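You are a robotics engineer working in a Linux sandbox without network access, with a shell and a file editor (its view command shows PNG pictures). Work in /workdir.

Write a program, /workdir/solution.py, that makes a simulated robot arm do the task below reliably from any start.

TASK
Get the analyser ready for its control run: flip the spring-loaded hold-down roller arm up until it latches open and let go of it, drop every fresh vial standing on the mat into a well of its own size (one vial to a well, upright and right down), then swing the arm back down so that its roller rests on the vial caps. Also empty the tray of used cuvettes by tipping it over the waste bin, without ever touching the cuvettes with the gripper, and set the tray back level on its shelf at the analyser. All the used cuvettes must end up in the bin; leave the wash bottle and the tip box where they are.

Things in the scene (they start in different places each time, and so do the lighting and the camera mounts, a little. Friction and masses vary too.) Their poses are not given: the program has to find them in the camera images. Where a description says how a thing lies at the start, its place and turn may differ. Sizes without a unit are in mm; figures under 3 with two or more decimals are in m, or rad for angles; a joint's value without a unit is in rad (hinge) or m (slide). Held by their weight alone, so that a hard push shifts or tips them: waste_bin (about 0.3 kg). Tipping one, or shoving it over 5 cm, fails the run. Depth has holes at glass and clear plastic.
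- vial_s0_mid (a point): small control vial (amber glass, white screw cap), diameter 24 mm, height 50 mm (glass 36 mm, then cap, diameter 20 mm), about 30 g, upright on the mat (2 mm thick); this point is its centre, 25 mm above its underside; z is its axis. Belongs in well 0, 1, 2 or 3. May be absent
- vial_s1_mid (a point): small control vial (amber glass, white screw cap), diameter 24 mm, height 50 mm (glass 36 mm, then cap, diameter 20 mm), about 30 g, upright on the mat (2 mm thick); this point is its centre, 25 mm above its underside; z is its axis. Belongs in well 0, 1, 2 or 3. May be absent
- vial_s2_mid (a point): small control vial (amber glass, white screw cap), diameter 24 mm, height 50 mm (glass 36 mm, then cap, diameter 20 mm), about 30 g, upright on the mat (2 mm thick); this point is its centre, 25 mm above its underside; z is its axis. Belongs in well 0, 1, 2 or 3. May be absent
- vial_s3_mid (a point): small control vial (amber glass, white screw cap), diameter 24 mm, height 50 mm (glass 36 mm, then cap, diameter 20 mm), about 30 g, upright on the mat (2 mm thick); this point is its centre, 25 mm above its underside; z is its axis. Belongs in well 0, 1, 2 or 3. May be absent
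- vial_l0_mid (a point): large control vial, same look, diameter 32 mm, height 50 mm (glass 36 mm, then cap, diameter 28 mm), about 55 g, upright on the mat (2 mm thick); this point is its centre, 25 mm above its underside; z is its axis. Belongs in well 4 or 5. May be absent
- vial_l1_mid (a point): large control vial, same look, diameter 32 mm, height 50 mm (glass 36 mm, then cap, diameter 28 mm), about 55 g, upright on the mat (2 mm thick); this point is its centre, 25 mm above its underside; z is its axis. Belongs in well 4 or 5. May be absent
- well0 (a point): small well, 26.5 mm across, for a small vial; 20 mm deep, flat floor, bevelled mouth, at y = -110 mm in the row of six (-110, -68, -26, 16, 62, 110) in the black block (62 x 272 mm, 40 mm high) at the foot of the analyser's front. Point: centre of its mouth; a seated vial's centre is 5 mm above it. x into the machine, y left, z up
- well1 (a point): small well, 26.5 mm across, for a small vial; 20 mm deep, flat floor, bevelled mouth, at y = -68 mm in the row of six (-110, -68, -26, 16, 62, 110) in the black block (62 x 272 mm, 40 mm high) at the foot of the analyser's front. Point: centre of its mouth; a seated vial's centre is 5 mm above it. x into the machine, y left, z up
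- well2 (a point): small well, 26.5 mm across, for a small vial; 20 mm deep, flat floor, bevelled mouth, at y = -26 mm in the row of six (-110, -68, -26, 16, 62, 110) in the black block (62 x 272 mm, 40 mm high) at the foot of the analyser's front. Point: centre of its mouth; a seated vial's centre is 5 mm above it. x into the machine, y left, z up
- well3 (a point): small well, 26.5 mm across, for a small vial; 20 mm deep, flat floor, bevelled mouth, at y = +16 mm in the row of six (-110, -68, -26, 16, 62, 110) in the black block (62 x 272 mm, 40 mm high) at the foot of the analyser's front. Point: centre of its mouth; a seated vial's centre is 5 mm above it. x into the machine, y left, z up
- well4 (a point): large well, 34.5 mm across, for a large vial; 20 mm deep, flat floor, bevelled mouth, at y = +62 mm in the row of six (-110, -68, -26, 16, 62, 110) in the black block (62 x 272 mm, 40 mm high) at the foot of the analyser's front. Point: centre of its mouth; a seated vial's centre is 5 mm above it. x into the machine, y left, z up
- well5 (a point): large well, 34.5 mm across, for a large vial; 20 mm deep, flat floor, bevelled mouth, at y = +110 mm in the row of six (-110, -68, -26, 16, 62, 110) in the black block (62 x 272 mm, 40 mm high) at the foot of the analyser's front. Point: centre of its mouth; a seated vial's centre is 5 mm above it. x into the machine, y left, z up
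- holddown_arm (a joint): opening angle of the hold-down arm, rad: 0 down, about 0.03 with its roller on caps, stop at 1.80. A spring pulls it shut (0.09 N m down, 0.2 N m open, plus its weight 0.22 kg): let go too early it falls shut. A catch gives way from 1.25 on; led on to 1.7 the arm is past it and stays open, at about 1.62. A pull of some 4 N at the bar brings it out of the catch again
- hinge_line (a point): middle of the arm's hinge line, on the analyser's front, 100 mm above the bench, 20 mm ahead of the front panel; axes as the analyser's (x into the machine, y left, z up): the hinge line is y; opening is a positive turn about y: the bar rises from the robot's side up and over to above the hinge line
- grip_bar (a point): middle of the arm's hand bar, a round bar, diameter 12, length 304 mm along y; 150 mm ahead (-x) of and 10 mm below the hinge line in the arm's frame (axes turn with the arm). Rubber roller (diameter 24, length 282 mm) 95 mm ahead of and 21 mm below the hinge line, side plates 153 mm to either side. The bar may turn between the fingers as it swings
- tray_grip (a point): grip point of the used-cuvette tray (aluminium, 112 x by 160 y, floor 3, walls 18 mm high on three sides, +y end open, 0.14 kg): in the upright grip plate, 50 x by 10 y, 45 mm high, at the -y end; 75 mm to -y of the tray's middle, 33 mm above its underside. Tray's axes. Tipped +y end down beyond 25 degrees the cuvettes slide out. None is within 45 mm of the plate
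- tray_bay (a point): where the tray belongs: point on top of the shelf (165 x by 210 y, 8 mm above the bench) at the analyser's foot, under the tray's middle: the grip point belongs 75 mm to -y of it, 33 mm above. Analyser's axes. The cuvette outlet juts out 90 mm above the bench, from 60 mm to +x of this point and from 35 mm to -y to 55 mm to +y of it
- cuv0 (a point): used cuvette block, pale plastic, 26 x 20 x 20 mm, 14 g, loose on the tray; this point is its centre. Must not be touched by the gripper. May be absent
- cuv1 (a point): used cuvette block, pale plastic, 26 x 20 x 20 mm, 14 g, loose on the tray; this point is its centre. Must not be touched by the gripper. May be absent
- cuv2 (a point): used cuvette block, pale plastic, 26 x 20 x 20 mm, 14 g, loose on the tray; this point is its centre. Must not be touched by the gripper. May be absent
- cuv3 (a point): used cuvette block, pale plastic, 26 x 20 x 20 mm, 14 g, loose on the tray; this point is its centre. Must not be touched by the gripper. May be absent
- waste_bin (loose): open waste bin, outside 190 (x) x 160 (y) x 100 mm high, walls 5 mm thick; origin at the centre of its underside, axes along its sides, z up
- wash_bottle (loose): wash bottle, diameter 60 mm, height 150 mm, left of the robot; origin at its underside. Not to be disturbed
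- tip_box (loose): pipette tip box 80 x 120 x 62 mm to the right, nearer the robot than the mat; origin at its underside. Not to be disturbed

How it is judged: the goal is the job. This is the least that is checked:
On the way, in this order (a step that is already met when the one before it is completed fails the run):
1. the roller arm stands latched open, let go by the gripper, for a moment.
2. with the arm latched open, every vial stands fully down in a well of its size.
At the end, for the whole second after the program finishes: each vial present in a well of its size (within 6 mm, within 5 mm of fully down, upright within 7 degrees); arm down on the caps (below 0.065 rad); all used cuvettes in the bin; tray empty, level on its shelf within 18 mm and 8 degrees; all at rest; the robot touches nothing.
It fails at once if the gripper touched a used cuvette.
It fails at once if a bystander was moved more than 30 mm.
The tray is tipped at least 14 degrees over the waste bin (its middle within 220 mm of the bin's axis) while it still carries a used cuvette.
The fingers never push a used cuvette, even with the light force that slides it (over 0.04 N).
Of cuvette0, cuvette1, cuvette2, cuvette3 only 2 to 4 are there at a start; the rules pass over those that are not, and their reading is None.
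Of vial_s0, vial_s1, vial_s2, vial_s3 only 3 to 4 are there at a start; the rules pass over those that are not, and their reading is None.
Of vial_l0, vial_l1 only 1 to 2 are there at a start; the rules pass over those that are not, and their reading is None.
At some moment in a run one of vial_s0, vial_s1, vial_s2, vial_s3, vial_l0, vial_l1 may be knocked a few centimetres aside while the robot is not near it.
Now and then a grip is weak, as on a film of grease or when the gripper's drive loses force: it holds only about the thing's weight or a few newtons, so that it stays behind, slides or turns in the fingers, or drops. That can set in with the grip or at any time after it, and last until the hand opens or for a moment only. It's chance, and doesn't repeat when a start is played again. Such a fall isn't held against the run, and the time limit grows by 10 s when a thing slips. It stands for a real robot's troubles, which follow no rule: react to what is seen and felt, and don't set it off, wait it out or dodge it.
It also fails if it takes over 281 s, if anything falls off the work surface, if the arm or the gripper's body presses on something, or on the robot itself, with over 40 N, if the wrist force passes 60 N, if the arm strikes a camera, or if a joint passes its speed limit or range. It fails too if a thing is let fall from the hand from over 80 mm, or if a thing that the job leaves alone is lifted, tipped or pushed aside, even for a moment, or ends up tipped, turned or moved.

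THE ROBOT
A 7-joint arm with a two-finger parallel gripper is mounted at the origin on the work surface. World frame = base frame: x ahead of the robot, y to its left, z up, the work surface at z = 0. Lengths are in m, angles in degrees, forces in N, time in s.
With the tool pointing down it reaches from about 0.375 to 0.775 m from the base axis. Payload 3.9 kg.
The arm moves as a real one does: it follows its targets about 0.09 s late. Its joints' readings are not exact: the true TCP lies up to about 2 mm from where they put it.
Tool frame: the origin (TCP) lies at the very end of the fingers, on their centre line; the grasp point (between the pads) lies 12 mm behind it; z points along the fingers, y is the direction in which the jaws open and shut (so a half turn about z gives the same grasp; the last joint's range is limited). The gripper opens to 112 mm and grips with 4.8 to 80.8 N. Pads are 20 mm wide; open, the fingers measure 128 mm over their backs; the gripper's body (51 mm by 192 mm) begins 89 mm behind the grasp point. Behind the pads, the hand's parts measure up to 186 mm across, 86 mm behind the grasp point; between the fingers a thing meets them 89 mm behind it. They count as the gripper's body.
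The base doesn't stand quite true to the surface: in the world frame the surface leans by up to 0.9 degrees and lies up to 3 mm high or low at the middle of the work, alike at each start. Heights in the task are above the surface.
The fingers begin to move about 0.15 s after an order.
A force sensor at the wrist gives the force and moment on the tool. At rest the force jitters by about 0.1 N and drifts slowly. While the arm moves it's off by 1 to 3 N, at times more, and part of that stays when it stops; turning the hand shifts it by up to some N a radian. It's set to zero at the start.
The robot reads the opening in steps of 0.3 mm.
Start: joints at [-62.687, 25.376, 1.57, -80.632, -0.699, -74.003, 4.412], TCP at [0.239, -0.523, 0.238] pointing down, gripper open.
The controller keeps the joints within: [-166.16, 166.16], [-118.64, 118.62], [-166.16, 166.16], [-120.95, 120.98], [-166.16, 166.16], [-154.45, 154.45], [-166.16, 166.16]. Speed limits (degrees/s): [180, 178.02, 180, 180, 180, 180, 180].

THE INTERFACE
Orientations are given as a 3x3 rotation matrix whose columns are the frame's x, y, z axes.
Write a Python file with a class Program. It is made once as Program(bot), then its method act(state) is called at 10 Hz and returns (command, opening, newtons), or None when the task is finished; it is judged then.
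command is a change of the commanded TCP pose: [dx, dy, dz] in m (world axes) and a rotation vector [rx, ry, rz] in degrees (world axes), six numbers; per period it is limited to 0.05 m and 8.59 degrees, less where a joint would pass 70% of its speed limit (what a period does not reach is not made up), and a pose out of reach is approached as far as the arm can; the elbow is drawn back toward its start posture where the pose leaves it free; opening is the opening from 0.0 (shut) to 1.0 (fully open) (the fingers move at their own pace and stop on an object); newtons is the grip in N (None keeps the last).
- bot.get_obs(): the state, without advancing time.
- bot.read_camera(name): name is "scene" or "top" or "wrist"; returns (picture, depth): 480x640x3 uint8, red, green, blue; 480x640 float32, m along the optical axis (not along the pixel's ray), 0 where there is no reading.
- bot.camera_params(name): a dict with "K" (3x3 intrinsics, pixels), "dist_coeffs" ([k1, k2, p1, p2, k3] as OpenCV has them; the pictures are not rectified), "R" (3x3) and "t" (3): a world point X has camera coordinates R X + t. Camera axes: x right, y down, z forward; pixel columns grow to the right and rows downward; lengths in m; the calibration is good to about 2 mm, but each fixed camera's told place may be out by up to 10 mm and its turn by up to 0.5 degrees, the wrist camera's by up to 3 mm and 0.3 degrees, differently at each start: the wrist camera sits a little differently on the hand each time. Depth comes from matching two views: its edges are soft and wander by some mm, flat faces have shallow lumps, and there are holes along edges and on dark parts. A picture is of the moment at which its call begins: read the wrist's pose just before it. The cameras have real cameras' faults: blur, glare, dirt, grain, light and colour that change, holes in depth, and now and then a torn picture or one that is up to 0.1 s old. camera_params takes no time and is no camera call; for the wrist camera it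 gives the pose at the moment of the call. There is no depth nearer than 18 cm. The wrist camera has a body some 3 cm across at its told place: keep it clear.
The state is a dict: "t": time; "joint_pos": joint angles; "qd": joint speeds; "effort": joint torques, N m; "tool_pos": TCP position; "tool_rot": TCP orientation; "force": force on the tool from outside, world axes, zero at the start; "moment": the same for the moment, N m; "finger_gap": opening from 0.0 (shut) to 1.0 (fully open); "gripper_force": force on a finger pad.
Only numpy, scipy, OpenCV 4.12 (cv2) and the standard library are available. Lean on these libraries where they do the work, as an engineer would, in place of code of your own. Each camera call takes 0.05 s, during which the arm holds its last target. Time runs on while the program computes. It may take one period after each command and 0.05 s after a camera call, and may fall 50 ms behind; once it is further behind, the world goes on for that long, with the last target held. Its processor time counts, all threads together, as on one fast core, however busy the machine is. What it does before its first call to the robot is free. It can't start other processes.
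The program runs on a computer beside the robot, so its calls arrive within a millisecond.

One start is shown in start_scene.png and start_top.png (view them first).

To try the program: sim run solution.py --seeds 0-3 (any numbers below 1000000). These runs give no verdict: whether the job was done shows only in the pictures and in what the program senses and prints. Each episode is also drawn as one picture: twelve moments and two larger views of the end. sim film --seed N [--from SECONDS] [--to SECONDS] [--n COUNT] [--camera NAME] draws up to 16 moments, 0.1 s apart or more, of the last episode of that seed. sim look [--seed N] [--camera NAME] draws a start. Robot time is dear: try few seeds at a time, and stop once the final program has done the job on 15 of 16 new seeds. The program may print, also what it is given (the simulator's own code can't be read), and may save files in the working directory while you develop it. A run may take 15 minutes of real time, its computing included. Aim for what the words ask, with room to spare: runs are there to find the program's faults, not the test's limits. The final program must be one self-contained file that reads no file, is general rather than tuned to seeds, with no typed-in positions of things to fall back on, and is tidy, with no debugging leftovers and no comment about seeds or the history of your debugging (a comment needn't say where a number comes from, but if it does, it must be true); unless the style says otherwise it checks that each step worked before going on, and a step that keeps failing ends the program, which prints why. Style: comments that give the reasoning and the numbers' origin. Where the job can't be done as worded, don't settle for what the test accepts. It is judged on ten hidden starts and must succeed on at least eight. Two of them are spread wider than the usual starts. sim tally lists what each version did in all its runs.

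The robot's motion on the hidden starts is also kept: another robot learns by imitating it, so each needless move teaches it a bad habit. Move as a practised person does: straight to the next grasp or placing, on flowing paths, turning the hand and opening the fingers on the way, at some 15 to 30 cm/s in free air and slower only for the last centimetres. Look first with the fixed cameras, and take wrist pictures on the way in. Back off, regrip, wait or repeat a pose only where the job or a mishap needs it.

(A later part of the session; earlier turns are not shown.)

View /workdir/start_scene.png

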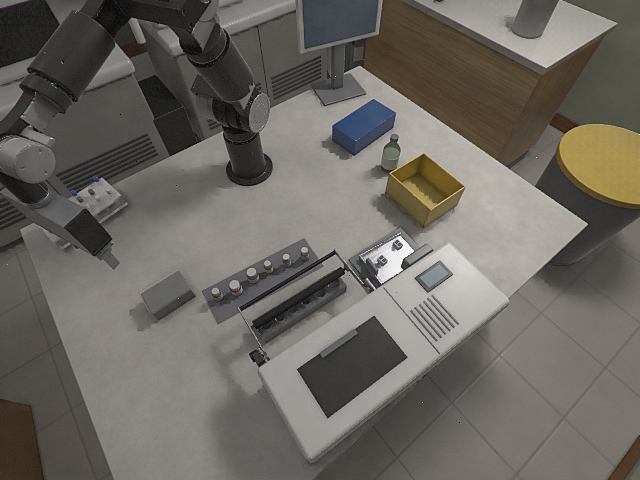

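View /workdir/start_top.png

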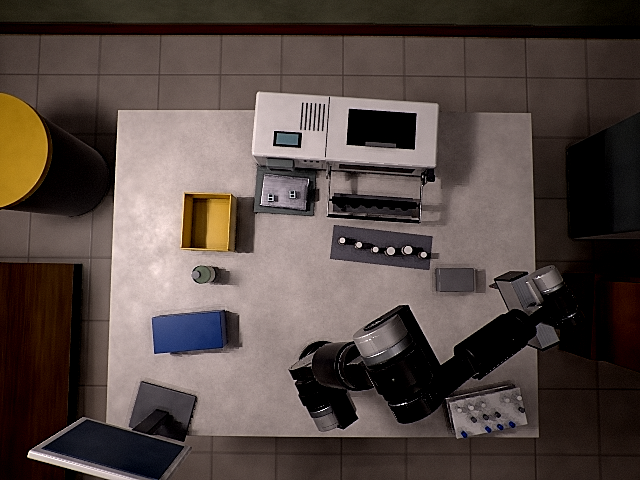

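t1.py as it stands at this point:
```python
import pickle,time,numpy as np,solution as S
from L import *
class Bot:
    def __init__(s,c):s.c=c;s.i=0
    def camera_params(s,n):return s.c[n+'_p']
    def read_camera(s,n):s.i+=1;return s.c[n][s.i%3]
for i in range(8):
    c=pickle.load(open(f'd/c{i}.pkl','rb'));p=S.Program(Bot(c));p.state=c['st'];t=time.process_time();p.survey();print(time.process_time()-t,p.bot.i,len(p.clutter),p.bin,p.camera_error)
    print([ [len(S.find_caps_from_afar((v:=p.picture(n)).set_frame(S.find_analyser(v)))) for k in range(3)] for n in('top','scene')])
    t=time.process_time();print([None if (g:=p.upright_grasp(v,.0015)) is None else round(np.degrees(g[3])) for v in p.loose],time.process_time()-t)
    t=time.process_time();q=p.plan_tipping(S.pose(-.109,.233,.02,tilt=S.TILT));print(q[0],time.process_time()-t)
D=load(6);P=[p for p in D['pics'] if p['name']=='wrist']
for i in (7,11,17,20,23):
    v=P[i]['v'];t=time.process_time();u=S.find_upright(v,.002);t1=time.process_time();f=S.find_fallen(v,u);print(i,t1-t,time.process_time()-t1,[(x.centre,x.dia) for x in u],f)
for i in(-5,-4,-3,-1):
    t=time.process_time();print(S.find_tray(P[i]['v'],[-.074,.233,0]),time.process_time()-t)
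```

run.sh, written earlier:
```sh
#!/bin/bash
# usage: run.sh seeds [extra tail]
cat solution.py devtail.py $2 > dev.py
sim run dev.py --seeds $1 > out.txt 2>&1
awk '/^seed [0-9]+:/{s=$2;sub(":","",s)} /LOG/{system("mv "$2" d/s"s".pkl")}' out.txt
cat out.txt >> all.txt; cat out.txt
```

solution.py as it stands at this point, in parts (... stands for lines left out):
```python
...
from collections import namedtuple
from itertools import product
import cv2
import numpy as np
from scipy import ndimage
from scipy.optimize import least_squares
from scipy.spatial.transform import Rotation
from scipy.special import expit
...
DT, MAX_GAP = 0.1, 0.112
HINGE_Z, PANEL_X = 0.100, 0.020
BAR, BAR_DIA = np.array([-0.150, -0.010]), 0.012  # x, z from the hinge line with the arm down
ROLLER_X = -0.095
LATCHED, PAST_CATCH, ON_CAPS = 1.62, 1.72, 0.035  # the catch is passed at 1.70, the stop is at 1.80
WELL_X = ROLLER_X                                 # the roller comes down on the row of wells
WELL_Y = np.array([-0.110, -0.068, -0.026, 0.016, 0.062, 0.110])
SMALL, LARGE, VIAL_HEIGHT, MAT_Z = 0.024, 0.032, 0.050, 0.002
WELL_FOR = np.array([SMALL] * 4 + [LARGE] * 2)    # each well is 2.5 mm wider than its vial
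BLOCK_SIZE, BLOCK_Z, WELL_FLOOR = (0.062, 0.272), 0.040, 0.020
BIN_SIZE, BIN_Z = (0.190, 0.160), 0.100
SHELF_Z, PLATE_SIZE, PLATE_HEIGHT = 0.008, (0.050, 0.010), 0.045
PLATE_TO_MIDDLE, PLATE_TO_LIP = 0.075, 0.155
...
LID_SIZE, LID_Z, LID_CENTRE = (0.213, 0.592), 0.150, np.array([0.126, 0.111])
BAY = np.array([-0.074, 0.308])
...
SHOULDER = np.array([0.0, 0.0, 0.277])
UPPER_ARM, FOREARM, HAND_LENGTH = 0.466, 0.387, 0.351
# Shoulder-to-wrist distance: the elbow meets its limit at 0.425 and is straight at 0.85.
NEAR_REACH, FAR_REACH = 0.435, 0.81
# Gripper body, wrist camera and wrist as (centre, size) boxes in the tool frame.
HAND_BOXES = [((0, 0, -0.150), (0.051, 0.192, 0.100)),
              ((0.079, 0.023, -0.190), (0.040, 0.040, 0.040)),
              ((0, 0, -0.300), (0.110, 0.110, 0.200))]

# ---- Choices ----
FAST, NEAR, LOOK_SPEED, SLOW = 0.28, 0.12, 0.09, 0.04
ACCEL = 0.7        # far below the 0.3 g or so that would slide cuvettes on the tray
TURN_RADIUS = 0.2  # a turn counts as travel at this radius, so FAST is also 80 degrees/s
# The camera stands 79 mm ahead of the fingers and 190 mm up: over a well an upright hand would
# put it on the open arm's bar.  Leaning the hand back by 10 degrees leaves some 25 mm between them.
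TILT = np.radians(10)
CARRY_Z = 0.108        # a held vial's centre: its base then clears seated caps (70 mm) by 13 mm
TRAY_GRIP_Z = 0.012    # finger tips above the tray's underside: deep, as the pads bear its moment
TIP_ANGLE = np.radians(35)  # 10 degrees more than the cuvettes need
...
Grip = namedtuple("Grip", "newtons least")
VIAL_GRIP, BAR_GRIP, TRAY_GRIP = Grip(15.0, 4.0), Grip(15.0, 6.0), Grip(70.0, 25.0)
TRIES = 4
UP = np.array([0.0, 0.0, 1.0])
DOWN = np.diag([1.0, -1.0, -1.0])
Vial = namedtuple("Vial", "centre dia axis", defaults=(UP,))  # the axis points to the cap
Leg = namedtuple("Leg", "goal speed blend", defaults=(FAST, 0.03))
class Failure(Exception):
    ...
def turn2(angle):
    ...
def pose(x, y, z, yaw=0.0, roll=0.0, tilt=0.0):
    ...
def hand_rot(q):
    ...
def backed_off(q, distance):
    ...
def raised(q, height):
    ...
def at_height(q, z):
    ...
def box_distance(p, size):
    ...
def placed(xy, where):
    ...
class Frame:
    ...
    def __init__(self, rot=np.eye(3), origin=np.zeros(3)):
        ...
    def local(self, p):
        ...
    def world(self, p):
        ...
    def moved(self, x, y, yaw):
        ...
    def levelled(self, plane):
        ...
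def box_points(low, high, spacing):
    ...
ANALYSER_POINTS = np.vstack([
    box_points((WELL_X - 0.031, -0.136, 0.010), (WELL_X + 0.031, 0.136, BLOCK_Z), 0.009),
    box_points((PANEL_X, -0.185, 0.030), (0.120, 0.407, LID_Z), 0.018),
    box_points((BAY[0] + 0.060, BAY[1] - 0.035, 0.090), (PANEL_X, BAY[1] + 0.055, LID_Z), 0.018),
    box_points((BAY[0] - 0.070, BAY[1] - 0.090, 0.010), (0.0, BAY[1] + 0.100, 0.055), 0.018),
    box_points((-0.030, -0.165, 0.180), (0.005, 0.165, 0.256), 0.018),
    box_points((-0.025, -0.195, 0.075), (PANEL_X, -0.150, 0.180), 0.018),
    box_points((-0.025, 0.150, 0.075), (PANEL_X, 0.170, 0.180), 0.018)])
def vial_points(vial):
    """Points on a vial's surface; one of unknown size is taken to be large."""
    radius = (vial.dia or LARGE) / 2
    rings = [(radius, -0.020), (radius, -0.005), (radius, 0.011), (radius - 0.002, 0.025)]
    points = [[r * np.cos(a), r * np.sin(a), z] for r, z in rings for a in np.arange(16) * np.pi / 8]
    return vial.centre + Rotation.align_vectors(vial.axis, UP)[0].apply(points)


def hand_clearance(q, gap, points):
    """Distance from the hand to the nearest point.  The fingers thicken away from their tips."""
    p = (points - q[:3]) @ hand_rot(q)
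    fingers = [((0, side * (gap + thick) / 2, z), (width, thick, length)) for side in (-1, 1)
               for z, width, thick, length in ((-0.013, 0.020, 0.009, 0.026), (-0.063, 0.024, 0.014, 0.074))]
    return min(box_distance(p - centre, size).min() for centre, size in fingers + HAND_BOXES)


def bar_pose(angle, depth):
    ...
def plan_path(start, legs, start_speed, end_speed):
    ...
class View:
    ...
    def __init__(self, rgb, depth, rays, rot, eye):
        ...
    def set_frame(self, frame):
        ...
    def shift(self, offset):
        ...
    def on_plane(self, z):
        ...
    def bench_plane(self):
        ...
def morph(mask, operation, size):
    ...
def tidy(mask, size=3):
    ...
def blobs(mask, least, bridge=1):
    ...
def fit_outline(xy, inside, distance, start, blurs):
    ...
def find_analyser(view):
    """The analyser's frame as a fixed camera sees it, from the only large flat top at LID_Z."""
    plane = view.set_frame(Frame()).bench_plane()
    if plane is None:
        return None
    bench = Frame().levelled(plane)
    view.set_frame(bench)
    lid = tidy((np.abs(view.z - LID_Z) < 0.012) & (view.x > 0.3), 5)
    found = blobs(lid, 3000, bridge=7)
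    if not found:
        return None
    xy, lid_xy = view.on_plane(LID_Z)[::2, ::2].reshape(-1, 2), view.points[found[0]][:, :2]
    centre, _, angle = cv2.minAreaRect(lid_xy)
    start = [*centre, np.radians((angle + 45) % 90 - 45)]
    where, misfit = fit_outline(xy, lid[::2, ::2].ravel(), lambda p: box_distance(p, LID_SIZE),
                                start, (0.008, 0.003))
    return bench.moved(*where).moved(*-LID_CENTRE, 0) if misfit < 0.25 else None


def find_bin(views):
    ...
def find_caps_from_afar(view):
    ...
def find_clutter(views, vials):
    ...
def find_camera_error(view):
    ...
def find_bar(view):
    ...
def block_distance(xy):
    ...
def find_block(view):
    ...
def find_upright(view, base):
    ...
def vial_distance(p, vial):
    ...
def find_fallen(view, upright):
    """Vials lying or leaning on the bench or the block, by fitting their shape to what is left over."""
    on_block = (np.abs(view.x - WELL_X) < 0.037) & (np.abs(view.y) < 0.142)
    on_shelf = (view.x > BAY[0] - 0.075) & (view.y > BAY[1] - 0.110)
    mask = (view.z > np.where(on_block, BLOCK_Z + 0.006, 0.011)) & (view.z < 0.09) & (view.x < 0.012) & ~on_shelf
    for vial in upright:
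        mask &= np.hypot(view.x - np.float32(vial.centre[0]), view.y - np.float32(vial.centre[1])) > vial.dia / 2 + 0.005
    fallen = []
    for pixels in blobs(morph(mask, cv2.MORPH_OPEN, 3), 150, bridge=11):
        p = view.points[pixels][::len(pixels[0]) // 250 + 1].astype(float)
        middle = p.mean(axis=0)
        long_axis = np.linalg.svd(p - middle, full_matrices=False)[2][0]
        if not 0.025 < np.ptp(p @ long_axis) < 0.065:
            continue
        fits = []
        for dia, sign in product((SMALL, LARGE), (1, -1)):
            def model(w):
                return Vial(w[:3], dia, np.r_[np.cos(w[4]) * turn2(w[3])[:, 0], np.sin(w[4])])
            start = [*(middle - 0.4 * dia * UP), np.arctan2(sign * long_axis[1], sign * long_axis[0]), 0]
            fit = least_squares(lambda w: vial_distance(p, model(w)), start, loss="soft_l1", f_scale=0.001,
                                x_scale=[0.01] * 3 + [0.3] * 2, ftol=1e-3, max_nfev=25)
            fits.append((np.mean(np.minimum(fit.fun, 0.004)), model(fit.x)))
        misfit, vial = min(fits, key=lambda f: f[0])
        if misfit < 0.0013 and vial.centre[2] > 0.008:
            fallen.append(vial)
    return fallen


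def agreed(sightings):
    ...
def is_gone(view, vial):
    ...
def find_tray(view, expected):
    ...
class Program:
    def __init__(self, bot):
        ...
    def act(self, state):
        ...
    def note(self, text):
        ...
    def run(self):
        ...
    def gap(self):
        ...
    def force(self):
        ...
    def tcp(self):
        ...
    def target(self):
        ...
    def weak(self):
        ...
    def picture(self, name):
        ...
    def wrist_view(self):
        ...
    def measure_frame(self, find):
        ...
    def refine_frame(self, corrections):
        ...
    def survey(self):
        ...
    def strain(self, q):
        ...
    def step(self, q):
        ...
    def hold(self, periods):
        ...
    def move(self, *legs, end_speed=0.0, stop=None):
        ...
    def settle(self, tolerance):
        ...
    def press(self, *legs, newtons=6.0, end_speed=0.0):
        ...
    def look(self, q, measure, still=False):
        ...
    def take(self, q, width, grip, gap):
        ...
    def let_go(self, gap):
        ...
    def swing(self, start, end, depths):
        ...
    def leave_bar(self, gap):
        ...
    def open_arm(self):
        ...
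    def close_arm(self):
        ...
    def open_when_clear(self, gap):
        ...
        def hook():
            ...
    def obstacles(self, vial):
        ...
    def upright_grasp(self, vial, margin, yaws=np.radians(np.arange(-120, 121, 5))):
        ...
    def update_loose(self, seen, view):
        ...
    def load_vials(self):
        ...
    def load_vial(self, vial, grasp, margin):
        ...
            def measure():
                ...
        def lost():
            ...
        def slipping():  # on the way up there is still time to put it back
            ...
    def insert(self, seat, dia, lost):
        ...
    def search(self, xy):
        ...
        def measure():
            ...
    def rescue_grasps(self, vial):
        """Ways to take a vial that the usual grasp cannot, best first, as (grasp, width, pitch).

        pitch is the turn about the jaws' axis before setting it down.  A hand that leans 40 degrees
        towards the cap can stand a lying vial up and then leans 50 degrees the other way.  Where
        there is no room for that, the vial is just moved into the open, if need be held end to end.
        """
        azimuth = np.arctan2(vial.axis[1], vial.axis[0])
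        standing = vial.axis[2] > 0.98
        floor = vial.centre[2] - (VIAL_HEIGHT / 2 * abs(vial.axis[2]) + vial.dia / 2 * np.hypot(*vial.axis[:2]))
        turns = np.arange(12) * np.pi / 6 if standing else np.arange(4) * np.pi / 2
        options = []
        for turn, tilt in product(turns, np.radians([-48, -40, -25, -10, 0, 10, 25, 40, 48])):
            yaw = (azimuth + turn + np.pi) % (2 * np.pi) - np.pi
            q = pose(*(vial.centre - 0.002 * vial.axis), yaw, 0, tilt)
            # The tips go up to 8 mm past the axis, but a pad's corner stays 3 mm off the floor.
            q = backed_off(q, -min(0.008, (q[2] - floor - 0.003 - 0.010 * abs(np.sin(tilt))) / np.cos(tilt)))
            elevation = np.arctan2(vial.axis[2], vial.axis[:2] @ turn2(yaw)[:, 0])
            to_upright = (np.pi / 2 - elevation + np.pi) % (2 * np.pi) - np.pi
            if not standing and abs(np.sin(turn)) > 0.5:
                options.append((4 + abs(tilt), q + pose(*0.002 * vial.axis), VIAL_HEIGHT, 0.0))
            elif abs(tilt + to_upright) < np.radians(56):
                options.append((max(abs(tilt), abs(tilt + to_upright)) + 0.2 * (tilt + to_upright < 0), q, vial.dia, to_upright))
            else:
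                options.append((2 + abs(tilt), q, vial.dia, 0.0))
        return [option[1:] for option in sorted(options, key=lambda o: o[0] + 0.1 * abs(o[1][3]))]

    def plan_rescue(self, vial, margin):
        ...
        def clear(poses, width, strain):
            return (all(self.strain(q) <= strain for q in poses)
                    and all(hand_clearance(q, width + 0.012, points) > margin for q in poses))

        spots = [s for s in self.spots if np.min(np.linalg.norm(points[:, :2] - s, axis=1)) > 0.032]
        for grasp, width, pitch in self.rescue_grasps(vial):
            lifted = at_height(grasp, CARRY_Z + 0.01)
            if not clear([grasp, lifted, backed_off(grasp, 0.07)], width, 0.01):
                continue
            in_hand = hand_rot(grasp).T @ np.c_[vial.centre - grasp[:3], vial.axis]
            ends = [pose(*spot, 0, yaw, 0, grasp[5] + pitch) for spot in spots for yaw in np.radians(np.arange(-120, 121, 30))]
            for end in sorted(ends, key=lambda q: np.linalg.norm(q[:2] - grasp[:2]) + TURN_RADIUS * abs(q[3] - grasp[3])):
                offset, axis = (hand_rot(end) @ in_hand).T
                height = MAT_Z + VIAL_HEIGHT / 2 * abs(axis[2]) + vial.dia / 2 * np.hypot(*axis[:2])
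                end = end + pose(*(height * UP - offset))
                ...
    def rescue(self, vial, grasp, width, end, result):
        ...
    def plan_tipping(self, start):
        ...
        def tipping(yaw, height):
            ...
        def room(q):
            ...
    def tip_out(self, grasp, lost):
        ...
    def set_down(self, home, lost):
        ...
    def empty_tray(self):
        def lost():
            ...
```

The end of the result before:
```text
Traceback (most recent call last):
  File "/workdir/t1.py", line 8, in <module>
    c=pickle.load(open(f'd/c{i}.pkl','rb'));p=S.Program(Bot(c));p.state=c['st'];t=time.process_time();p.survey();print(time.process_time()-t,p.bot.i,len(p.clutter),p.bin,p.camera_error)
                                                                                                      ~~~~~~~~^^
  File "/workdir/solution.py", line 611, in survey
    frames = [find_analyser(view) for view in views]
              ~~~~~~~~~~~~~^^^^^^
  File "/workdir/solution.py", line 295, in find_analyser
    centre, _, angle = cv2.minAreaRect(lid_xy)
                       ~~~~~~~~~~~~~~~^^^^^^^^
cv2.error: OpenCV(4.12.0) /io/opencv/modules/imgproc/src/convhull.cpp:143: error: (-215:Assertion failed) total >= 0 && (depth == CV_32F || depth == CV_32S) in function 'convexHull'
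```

```bash
cd /workdir; python3 - <<'E'
s=open('/workdir/solution.py').read()
s=s.replace('''    xy, lid_xy = view.on_plane(LID_Z)[::2, ::2].reshape(-1, 2), view.points[found[0]][:, :2]
    centre, _, angle = cv2.minAreaRect(lid_xy)''','''    xy = view.on_plane(LID_Z)
    centre, _, angle = cv2.minAreaRect(xy[found[0]])''').replace('''fit_outline(xy, lid[::2, ::2].ravel(), lambda p: box_distance(p, LID_SIZE),
                                start, (0.008, 0.003))''','''fit_outline(xy[::2, ::2].reshape(-1, 2), lid[::2, ::2].ravel(),
                                lambda p: box_distance(p, LID_SIZE), start, (0.008, 0.003))''')
open('/workdir/solution.py','w').write(s)
E
python3 t1.py
```

```text
  0.0 s  found the analyser, the bin and 6 vials
0.7874443390000001 5 2886 [-0.2962  0.6112  0.1165] [-0.0016  0.0004  0.    ]
[[6, 6, 6], [6, 6, 6]]
[0, 0, 20, 0, 0, 0] 0.12539915499999976
[-0.2962  0.4262  0.134   0.     -0.      0.1745] 0.04461140200000013
  0.0 s  found the analyser, the bin and 4 vials
0.8190269949999998 5 7067 [-0.2515  0.5287  0.0617] [-0.0009 -0.0023  0.    ]
[[4, 4, 4], [4, 4, 4]]
[10, 0, -5, 55] 0.09565042499999965
[-0.2515  0.3437  0.134   0.     -0.      0.1745] 0.03949171399999951
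  0.0 s  found the analyser, the bin and 4 vials
0.7432814289999996 5 3347 [-0.2738  0.6045 -0.0704] [-0.0022  0.0003  0.    ]
[[4, 4, 4], [4, 4, 4]]
[50, 35, 0, 0] 0.08118731400000012
[-0.2738  0.4195  0.134   0.     -0.      0.1745] 0.03623112299999942
  0.0 s  found the analyser, the bin and 6 vials
0.7821784139999997 5 5952 [-0.0743  0.527   0.0392] [ 0.0003 -0.0002  0.    ]
[[6, 6, 6], [6, 6, 6]]
[65, 25, 60, 0, 0, 0] 0.12745888000000072
[-0.1065  0.3448  0.134  -0.1745 -0.      0.1745] 0.04488173100000026
  0.0 s  found the analyser, the bin and 5 vials
0.8328832380000009 5 5434 [-0.1492  0.5744 -0.0542] [ 0.0005 -0.0003  0.    ]
[[5, 5, 5], [5, 5, 5]]
[60, 30, 0, 0, 0] 0.0948717969999997
[-0.1492  0.3894  0.134   0.     -0.      0.1745] 0.03425543900000072
  0.0 s  found the analyser, the bin and 5 vials
0.6175907229999993 5 3789 [-0.2704  0.5756 -0.1218] [0.0021 0.0008 0.    ]
[[5, 5, 5], [5, 4, 4]]
[0, 15, 0, 80, 60] 0.0934884810000014
[-0.2704  0.3906  0.134   0.     -0.      0.1745] 0.026776557999999895
  0.0 s  found the analyser, the bin and 6 vials
0.6113998570000003 5 10396 [-0.1764  0.6194  0.0029] [-0.0001  0.0007  0.    ]
[[6, 6, 6], [6, 6, 6]]
[0, 0, 0, 0, 0, 30] 0.11041928500000076
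[-0.1764  0.4344  0.134   0.     -0.      0.1745] 0.04115320000000011
  0.0 s  found the analyser, the bin and 6 vials
0.7199923699999999 5 3569 [-0.1972  0.5665  0.0267] [-0.0003 -0.001   0.    ]
[[6, 6, 6], [6, 6, 6]]
[0, 0, 0, 15, 0, 50] 0.13081625999999957
[-0.1972  0.3815  0.134   0.     -0.      0.1745] 0.037997269000001666
7 0.02937978200000302 0.18617255299999869 [(array([-0.1542, -0.2906,  0.027 ]), 0.032), (array([-0.1891, -0.2378,  0.027 ]), 0.032), (array([-0.2003, -0.1888,  0.027 ]), 0.024), (array([-0.1548, -0.3452,  0.027 ]), 0.024)] []
11 0.025174992000000174 0.7756698899999996 [(array([-0.1539, -0.2905,  0.027 ]), 0.032), (array([-0.2138, -0.132 ,  0.027 ]), 0.024)] [Vial(centre=array([-0.083 , -0.1099,  0.0585]), dia=0.024, axis=array([0.598 , 0.003 , 0.8015])), Vial(centre=array([-0.2207, -0.0804,  0.0291]), dia=0.024, axis=array([-0.0413, -0.0111,  0.9991])), Vial(centre=array([-0.1969, -0.1877,  0.0353]), dia=0.032, axis=array([ 0.8482,  0.1569, -0.506 ]))]
17 0.034980476000001204 0.15969259499999922 [(array([-0.2204, -0.0811,  0.027 ]), 0.024), (array([-0.1999, -0.1889,  0.027 ]), 0.024), (array([-0.2134, -0.132 ,  0.027 ]), 0.024)] [Vial(centre=array([-0.0961, -0.0667,  0.0525]), dia=0.024, axis=array([ 0.4668,  0.8816, -0.0704]))]
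20 0.026613829000002198 0.24462041700000015 [(array([-0.2206, -0.0813,  0.027 ]), 0.024), (array([-0.2138, -0.1318,  0.027 ]), 0.024)] [Vial(centre=array([-0.1388, -0.0461,  0.0125]), dia=0.024, axis=array([-0.0531,  0.9985, -0.0148])), Vial(centre=array([-0.0926,  0.0638,  0.0624]), dia=0.032, axis=array([0.0686, 0.0966, 0.993 ]))]
23 0.016933053999999004 0.27187349500000124 [(array([-0.2208, -0.0816,  0.027 ]), 0.024)] [Vial(centre=array([-0.0914, -0.0406,  0.0529]), dia=0.024, axis=array([ 0.2139, -0.9532,  0.2137])), Vial(centre=array([-0.0039, -0.0714,  0.0131]), dia=0.024, axis=array([-0.999 , -0.0376, -0.024 ])), Vial(centre=array([-0.1388, -0.0476,  0.0121]), dia=0.024, axis=array([-0.0895,  0.9959, -0.0148]))]
[-0.0683  0.2339 -0.0163  0.0071  1.    ] 0.06827852700000037
[-0.0685  0.2339 -0.0329  0.0072  1.    ] 0.07247142800000006
[-0.0679  0.2337 -0.0277  0.0072  1.    ] 0.07467921099999941
[-0.0709  0.2395  0.0019  0.0074  0.    ] 0.06691114200000214
```

```bash
cd /workdir; python3 - <<'E'
s=open('/workdir/solution.py').read()
s=s.replace('''        if not 0.025 < np.ptp(p @ long_axis) < 0.065:
            continue''','''        if not 0.025 < np.ptp(p @ long_axis) < 0.065 or pixels[0].max() > FINGER_ROW:
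            continue  # not a vial, or one that the fingers may partly hide''')
s=s.replace('''        if misfit < 0.0013 and vial.centre[2] > 0.008:
''','''        floor = vial.centre[2] - resting_height(vial.dia, vial.axis)
        supported = floor < 0.006 or box_distance(vial.centre[:2] - [WELL_X, 0], BLOCK_SIZE) < 0.015
        if misfit < 0.0013 and floor > -0.004 and supported:
''')
s=s.replace('''def hand_clearance(''','''def resting_height(dia, axis):
    """Height of a vial's centre above its lowest point."""
    return VIAL_HEIGHT / 2 * abs(axis[2]) + dia / 2 * np.hypot(*axis[:2])


def hand_clearance(''')
s=s.replace("floor = vial.centre[2] - (VIAL_HEIGHT / 2 * abs(vial.axis[2]) + vial.dia / 2 * np.hypot(*vial.axis[:2]))","floor = vial.centre[2] - resting_height(vial.dia, vial.axis)")
s=s.replace('''                height = MAT_Z + VIAL_HEIGHT / 2 * abs(axis[2]) + vial.dia / 2 * np.hypot(*axis[:2])
                end = end + pose(*(height * UP - offset))''','''                end = end + pose(*((MAT_Z + resting_height(vial.dia, axis)) * UP - offset))''')
s=s.replace('''
# ---- Choices ----''','''FINGER_ROW = 275  # the finger tips reach up to about this row of the wrist picture

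# ---- Choices ----''')
open('/workdir/solution.py','w').write(s)
E
cat > exp2.py <<'E'
_Q=Program
class Program(_Q):
    def insert(s,seat,dia,lost):
        ok=yield from super().insert(seat,dia,lost)
        if ok:
            base=raised(s.target,.003); res=[]
            for ax in (1,0):
                for sg in (1,-1):
                    yield from s.move(Leg(base,.03)); 
                    if sg==1 and ax==1: yield from s.hold(3); r=s.force
                    d=np.zeros(6);d[ax]=sg*.006
                    yield from s.move(Leg(base+d,.005),stop=lambda:-(s.force-r)[ax]*sg>1.8)
                    res.append((s.tcp[ax]-seat[ax]+s.well_offset[ax])*1e3)
            yield from s.move(Leg(base,.03))
            print('PROBE y',seat[1].round(3),np.round(res,1),'centre x %.1f y %.1f'%((res[2]+res[3])/2,(res[0]+res[1])/2),s.camera_error*1e3)
        return ok
E
./run.sh 1,6,4 exp2.py
```

```text
seed 1: ran (65.24 s, 0.19 s of it while the program computed)
  peaks (forces smoothed over 0.04 s; joint_speed as a share of its limit): {'wrist_N': 38.32, 'joint_speed': 0.48}
  printed:
      0.0 s  found the analyser, the bin and 4 vials
      9.2 s  the arm is latched open
    PROBE y 0.016 [-0.1 -2.1  2.9 -0.1] centre x 1.4 y -1.1 [-0.9793 -2.4624  0.    ]
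     17.7 s  vial in well 3
    PROBE y 0.062 [-0.3 -0.6  2.1 -1.3] centre x 0.4 y -0.4 [-0.9793 -2.4624  0.    ]
     26.9 s  vial in well 4
     32.6 s  the vial has caught on the well's mouth
    PROBE y -0.11 [-0.8 -1.4 -1.6 -2.7] centre x -2.2 y -1.1 [-0.9793 -2.4624  0.    ]
     37.3 s  vial in well 0
    PROBE y -0.068 [ 0.1 -2.1 -0.3 -1.5] centre x -0.9 y -1.0 [-0.9793 -2.4624  0.    ]
     46.5 s  vial in well 1
     52.5 s  the arm is down
     63.7 s  the tray is empty and back on its shelf
     63.7 s  done
    LOG d/r457164310.pkl
seed 6: ran (105.17 s, 0.22 s of it while the program computed)
  peaks (forces smoothed over 0.04 s; joint_speed as a share of its limit): {'wrist_N': 45.51, 'joint_speed': 0.49}
  printed:
      0.0 s  found the analyser, the bin and 6 vials
      9.3 s  the arm is latched open
    PROBE y -0.068 [-0.  -2.5  3.   0.2] centre x 1.6 y -1.3 [0.0546 0.5679 0.    ]
     17.8 s  vial in well 1
    PROBE y -0.11 [ 0.  -2.5  2.3 -0.9] centre x 0.7 y -1.2 [0.0546 0.5679 0.    ]
     26.7 s  vial in well 0
     32.7 s  the vial has caught on the well's mouth
     34.5 s  the vial has caught on the well's mouth
     36.6 s  the vial has caught on the well's mouth
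     38.5 s  the vial has caught on the well's mouth
     40.7 s  the vial has caught on the well's mouth
     41.0 s  putting the vial back to take it afresh
     42.9 s  the vial stayed behind
     49.2 s  the vial has caught on the well's mouth
    PROBE y -0.026 [-1.4 -1.5 -0.5 -1.8] centre x -1.2 y -1.5 [0.0546 0.5679 0.    ]
     53.5 s  vial in well 2
    PROBE y 0.061 [ 0.7 -0.9  3.5 -6.5] centre x -1.5 y -0.1 [0.0546 0.5679 0.    ]
     64.9 s  vial in well 4
    PROBE y 0.109 [-1.3 -2.6 -0.6 -2. ] centre x -1.3 y -2.0 [0.0546 0.5679 0.    ]
     75.5 s  vial in well 5
    PROBE y 0.015 [-0.6 -1.9 -0.9 -4.3] centre x -2.6 y -1.2 [0.0546 0.5679 0.    ]
     86.1 s  vial in well 3
     92.2 s  the arm is down
    103.6 s  the tray is empty and back on its shelf
    103.6 s  done
    LOG d/r607285393.pkl
seed 4: ran (77.29 s, 0.19 s of it while the program computed)
  peaks (forces smoothed over 0.04 s; joint_speed as a share of its limit): {'wrist_N': 30.81, 'joint_speed': 0.53}
  printed:
      0.0 s  found the analyser, the bin and 5 vials
      9.4 s  the arm is latched open
    PROBE y -0.026 [ 0.2 -3.   6.7 -5.6] centre x 0.5 y -1.4 [ 0.5031 -0.2291  0.    ]
     19.9 s  vial in well 2
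    PROBE y -0.11 [-0.2 -2.3  2.7 -0.2] centre x 1.3 y -1.2 [ 0.5031 -0.2291  0.    ]
     28.9 s  vial in well 0
    PROBE y 0.062 [-0.8 -1.4 -0.3 -1.2] centre x -0.8 y -1.1 [ 0.5031 -0.2291  0.    ]
     38.3 s  vial in well 4
    PROBE y -0.069 [ 0.  -2.5  2.5 -0.3] centre x 1.1 y -1.2 [ 0.5031 -0.2291  0.    ]
     48.3 s  vial in well 1
    PROBE y 0.015 [-0.1 -2.8  0.3 -1.4] centre x -0.6 y -1.5 [ 0.5031 -0.2291  0.    ]
     58.6 s  vial in well 3
     64.7 s  the arm is down
     75.8 s  the tray is empty and back on its shelf
     75.8 s  done
    LOG d/r505762904.pkl
seed 1 drawn, picture: /workdir/pics/film_18_1.png
seed 4 drawn, picture: /workdir/pics/film_18_4.png
seed 6 drawn, picture: /workdir/pics/film_18_6.png
3 run
```

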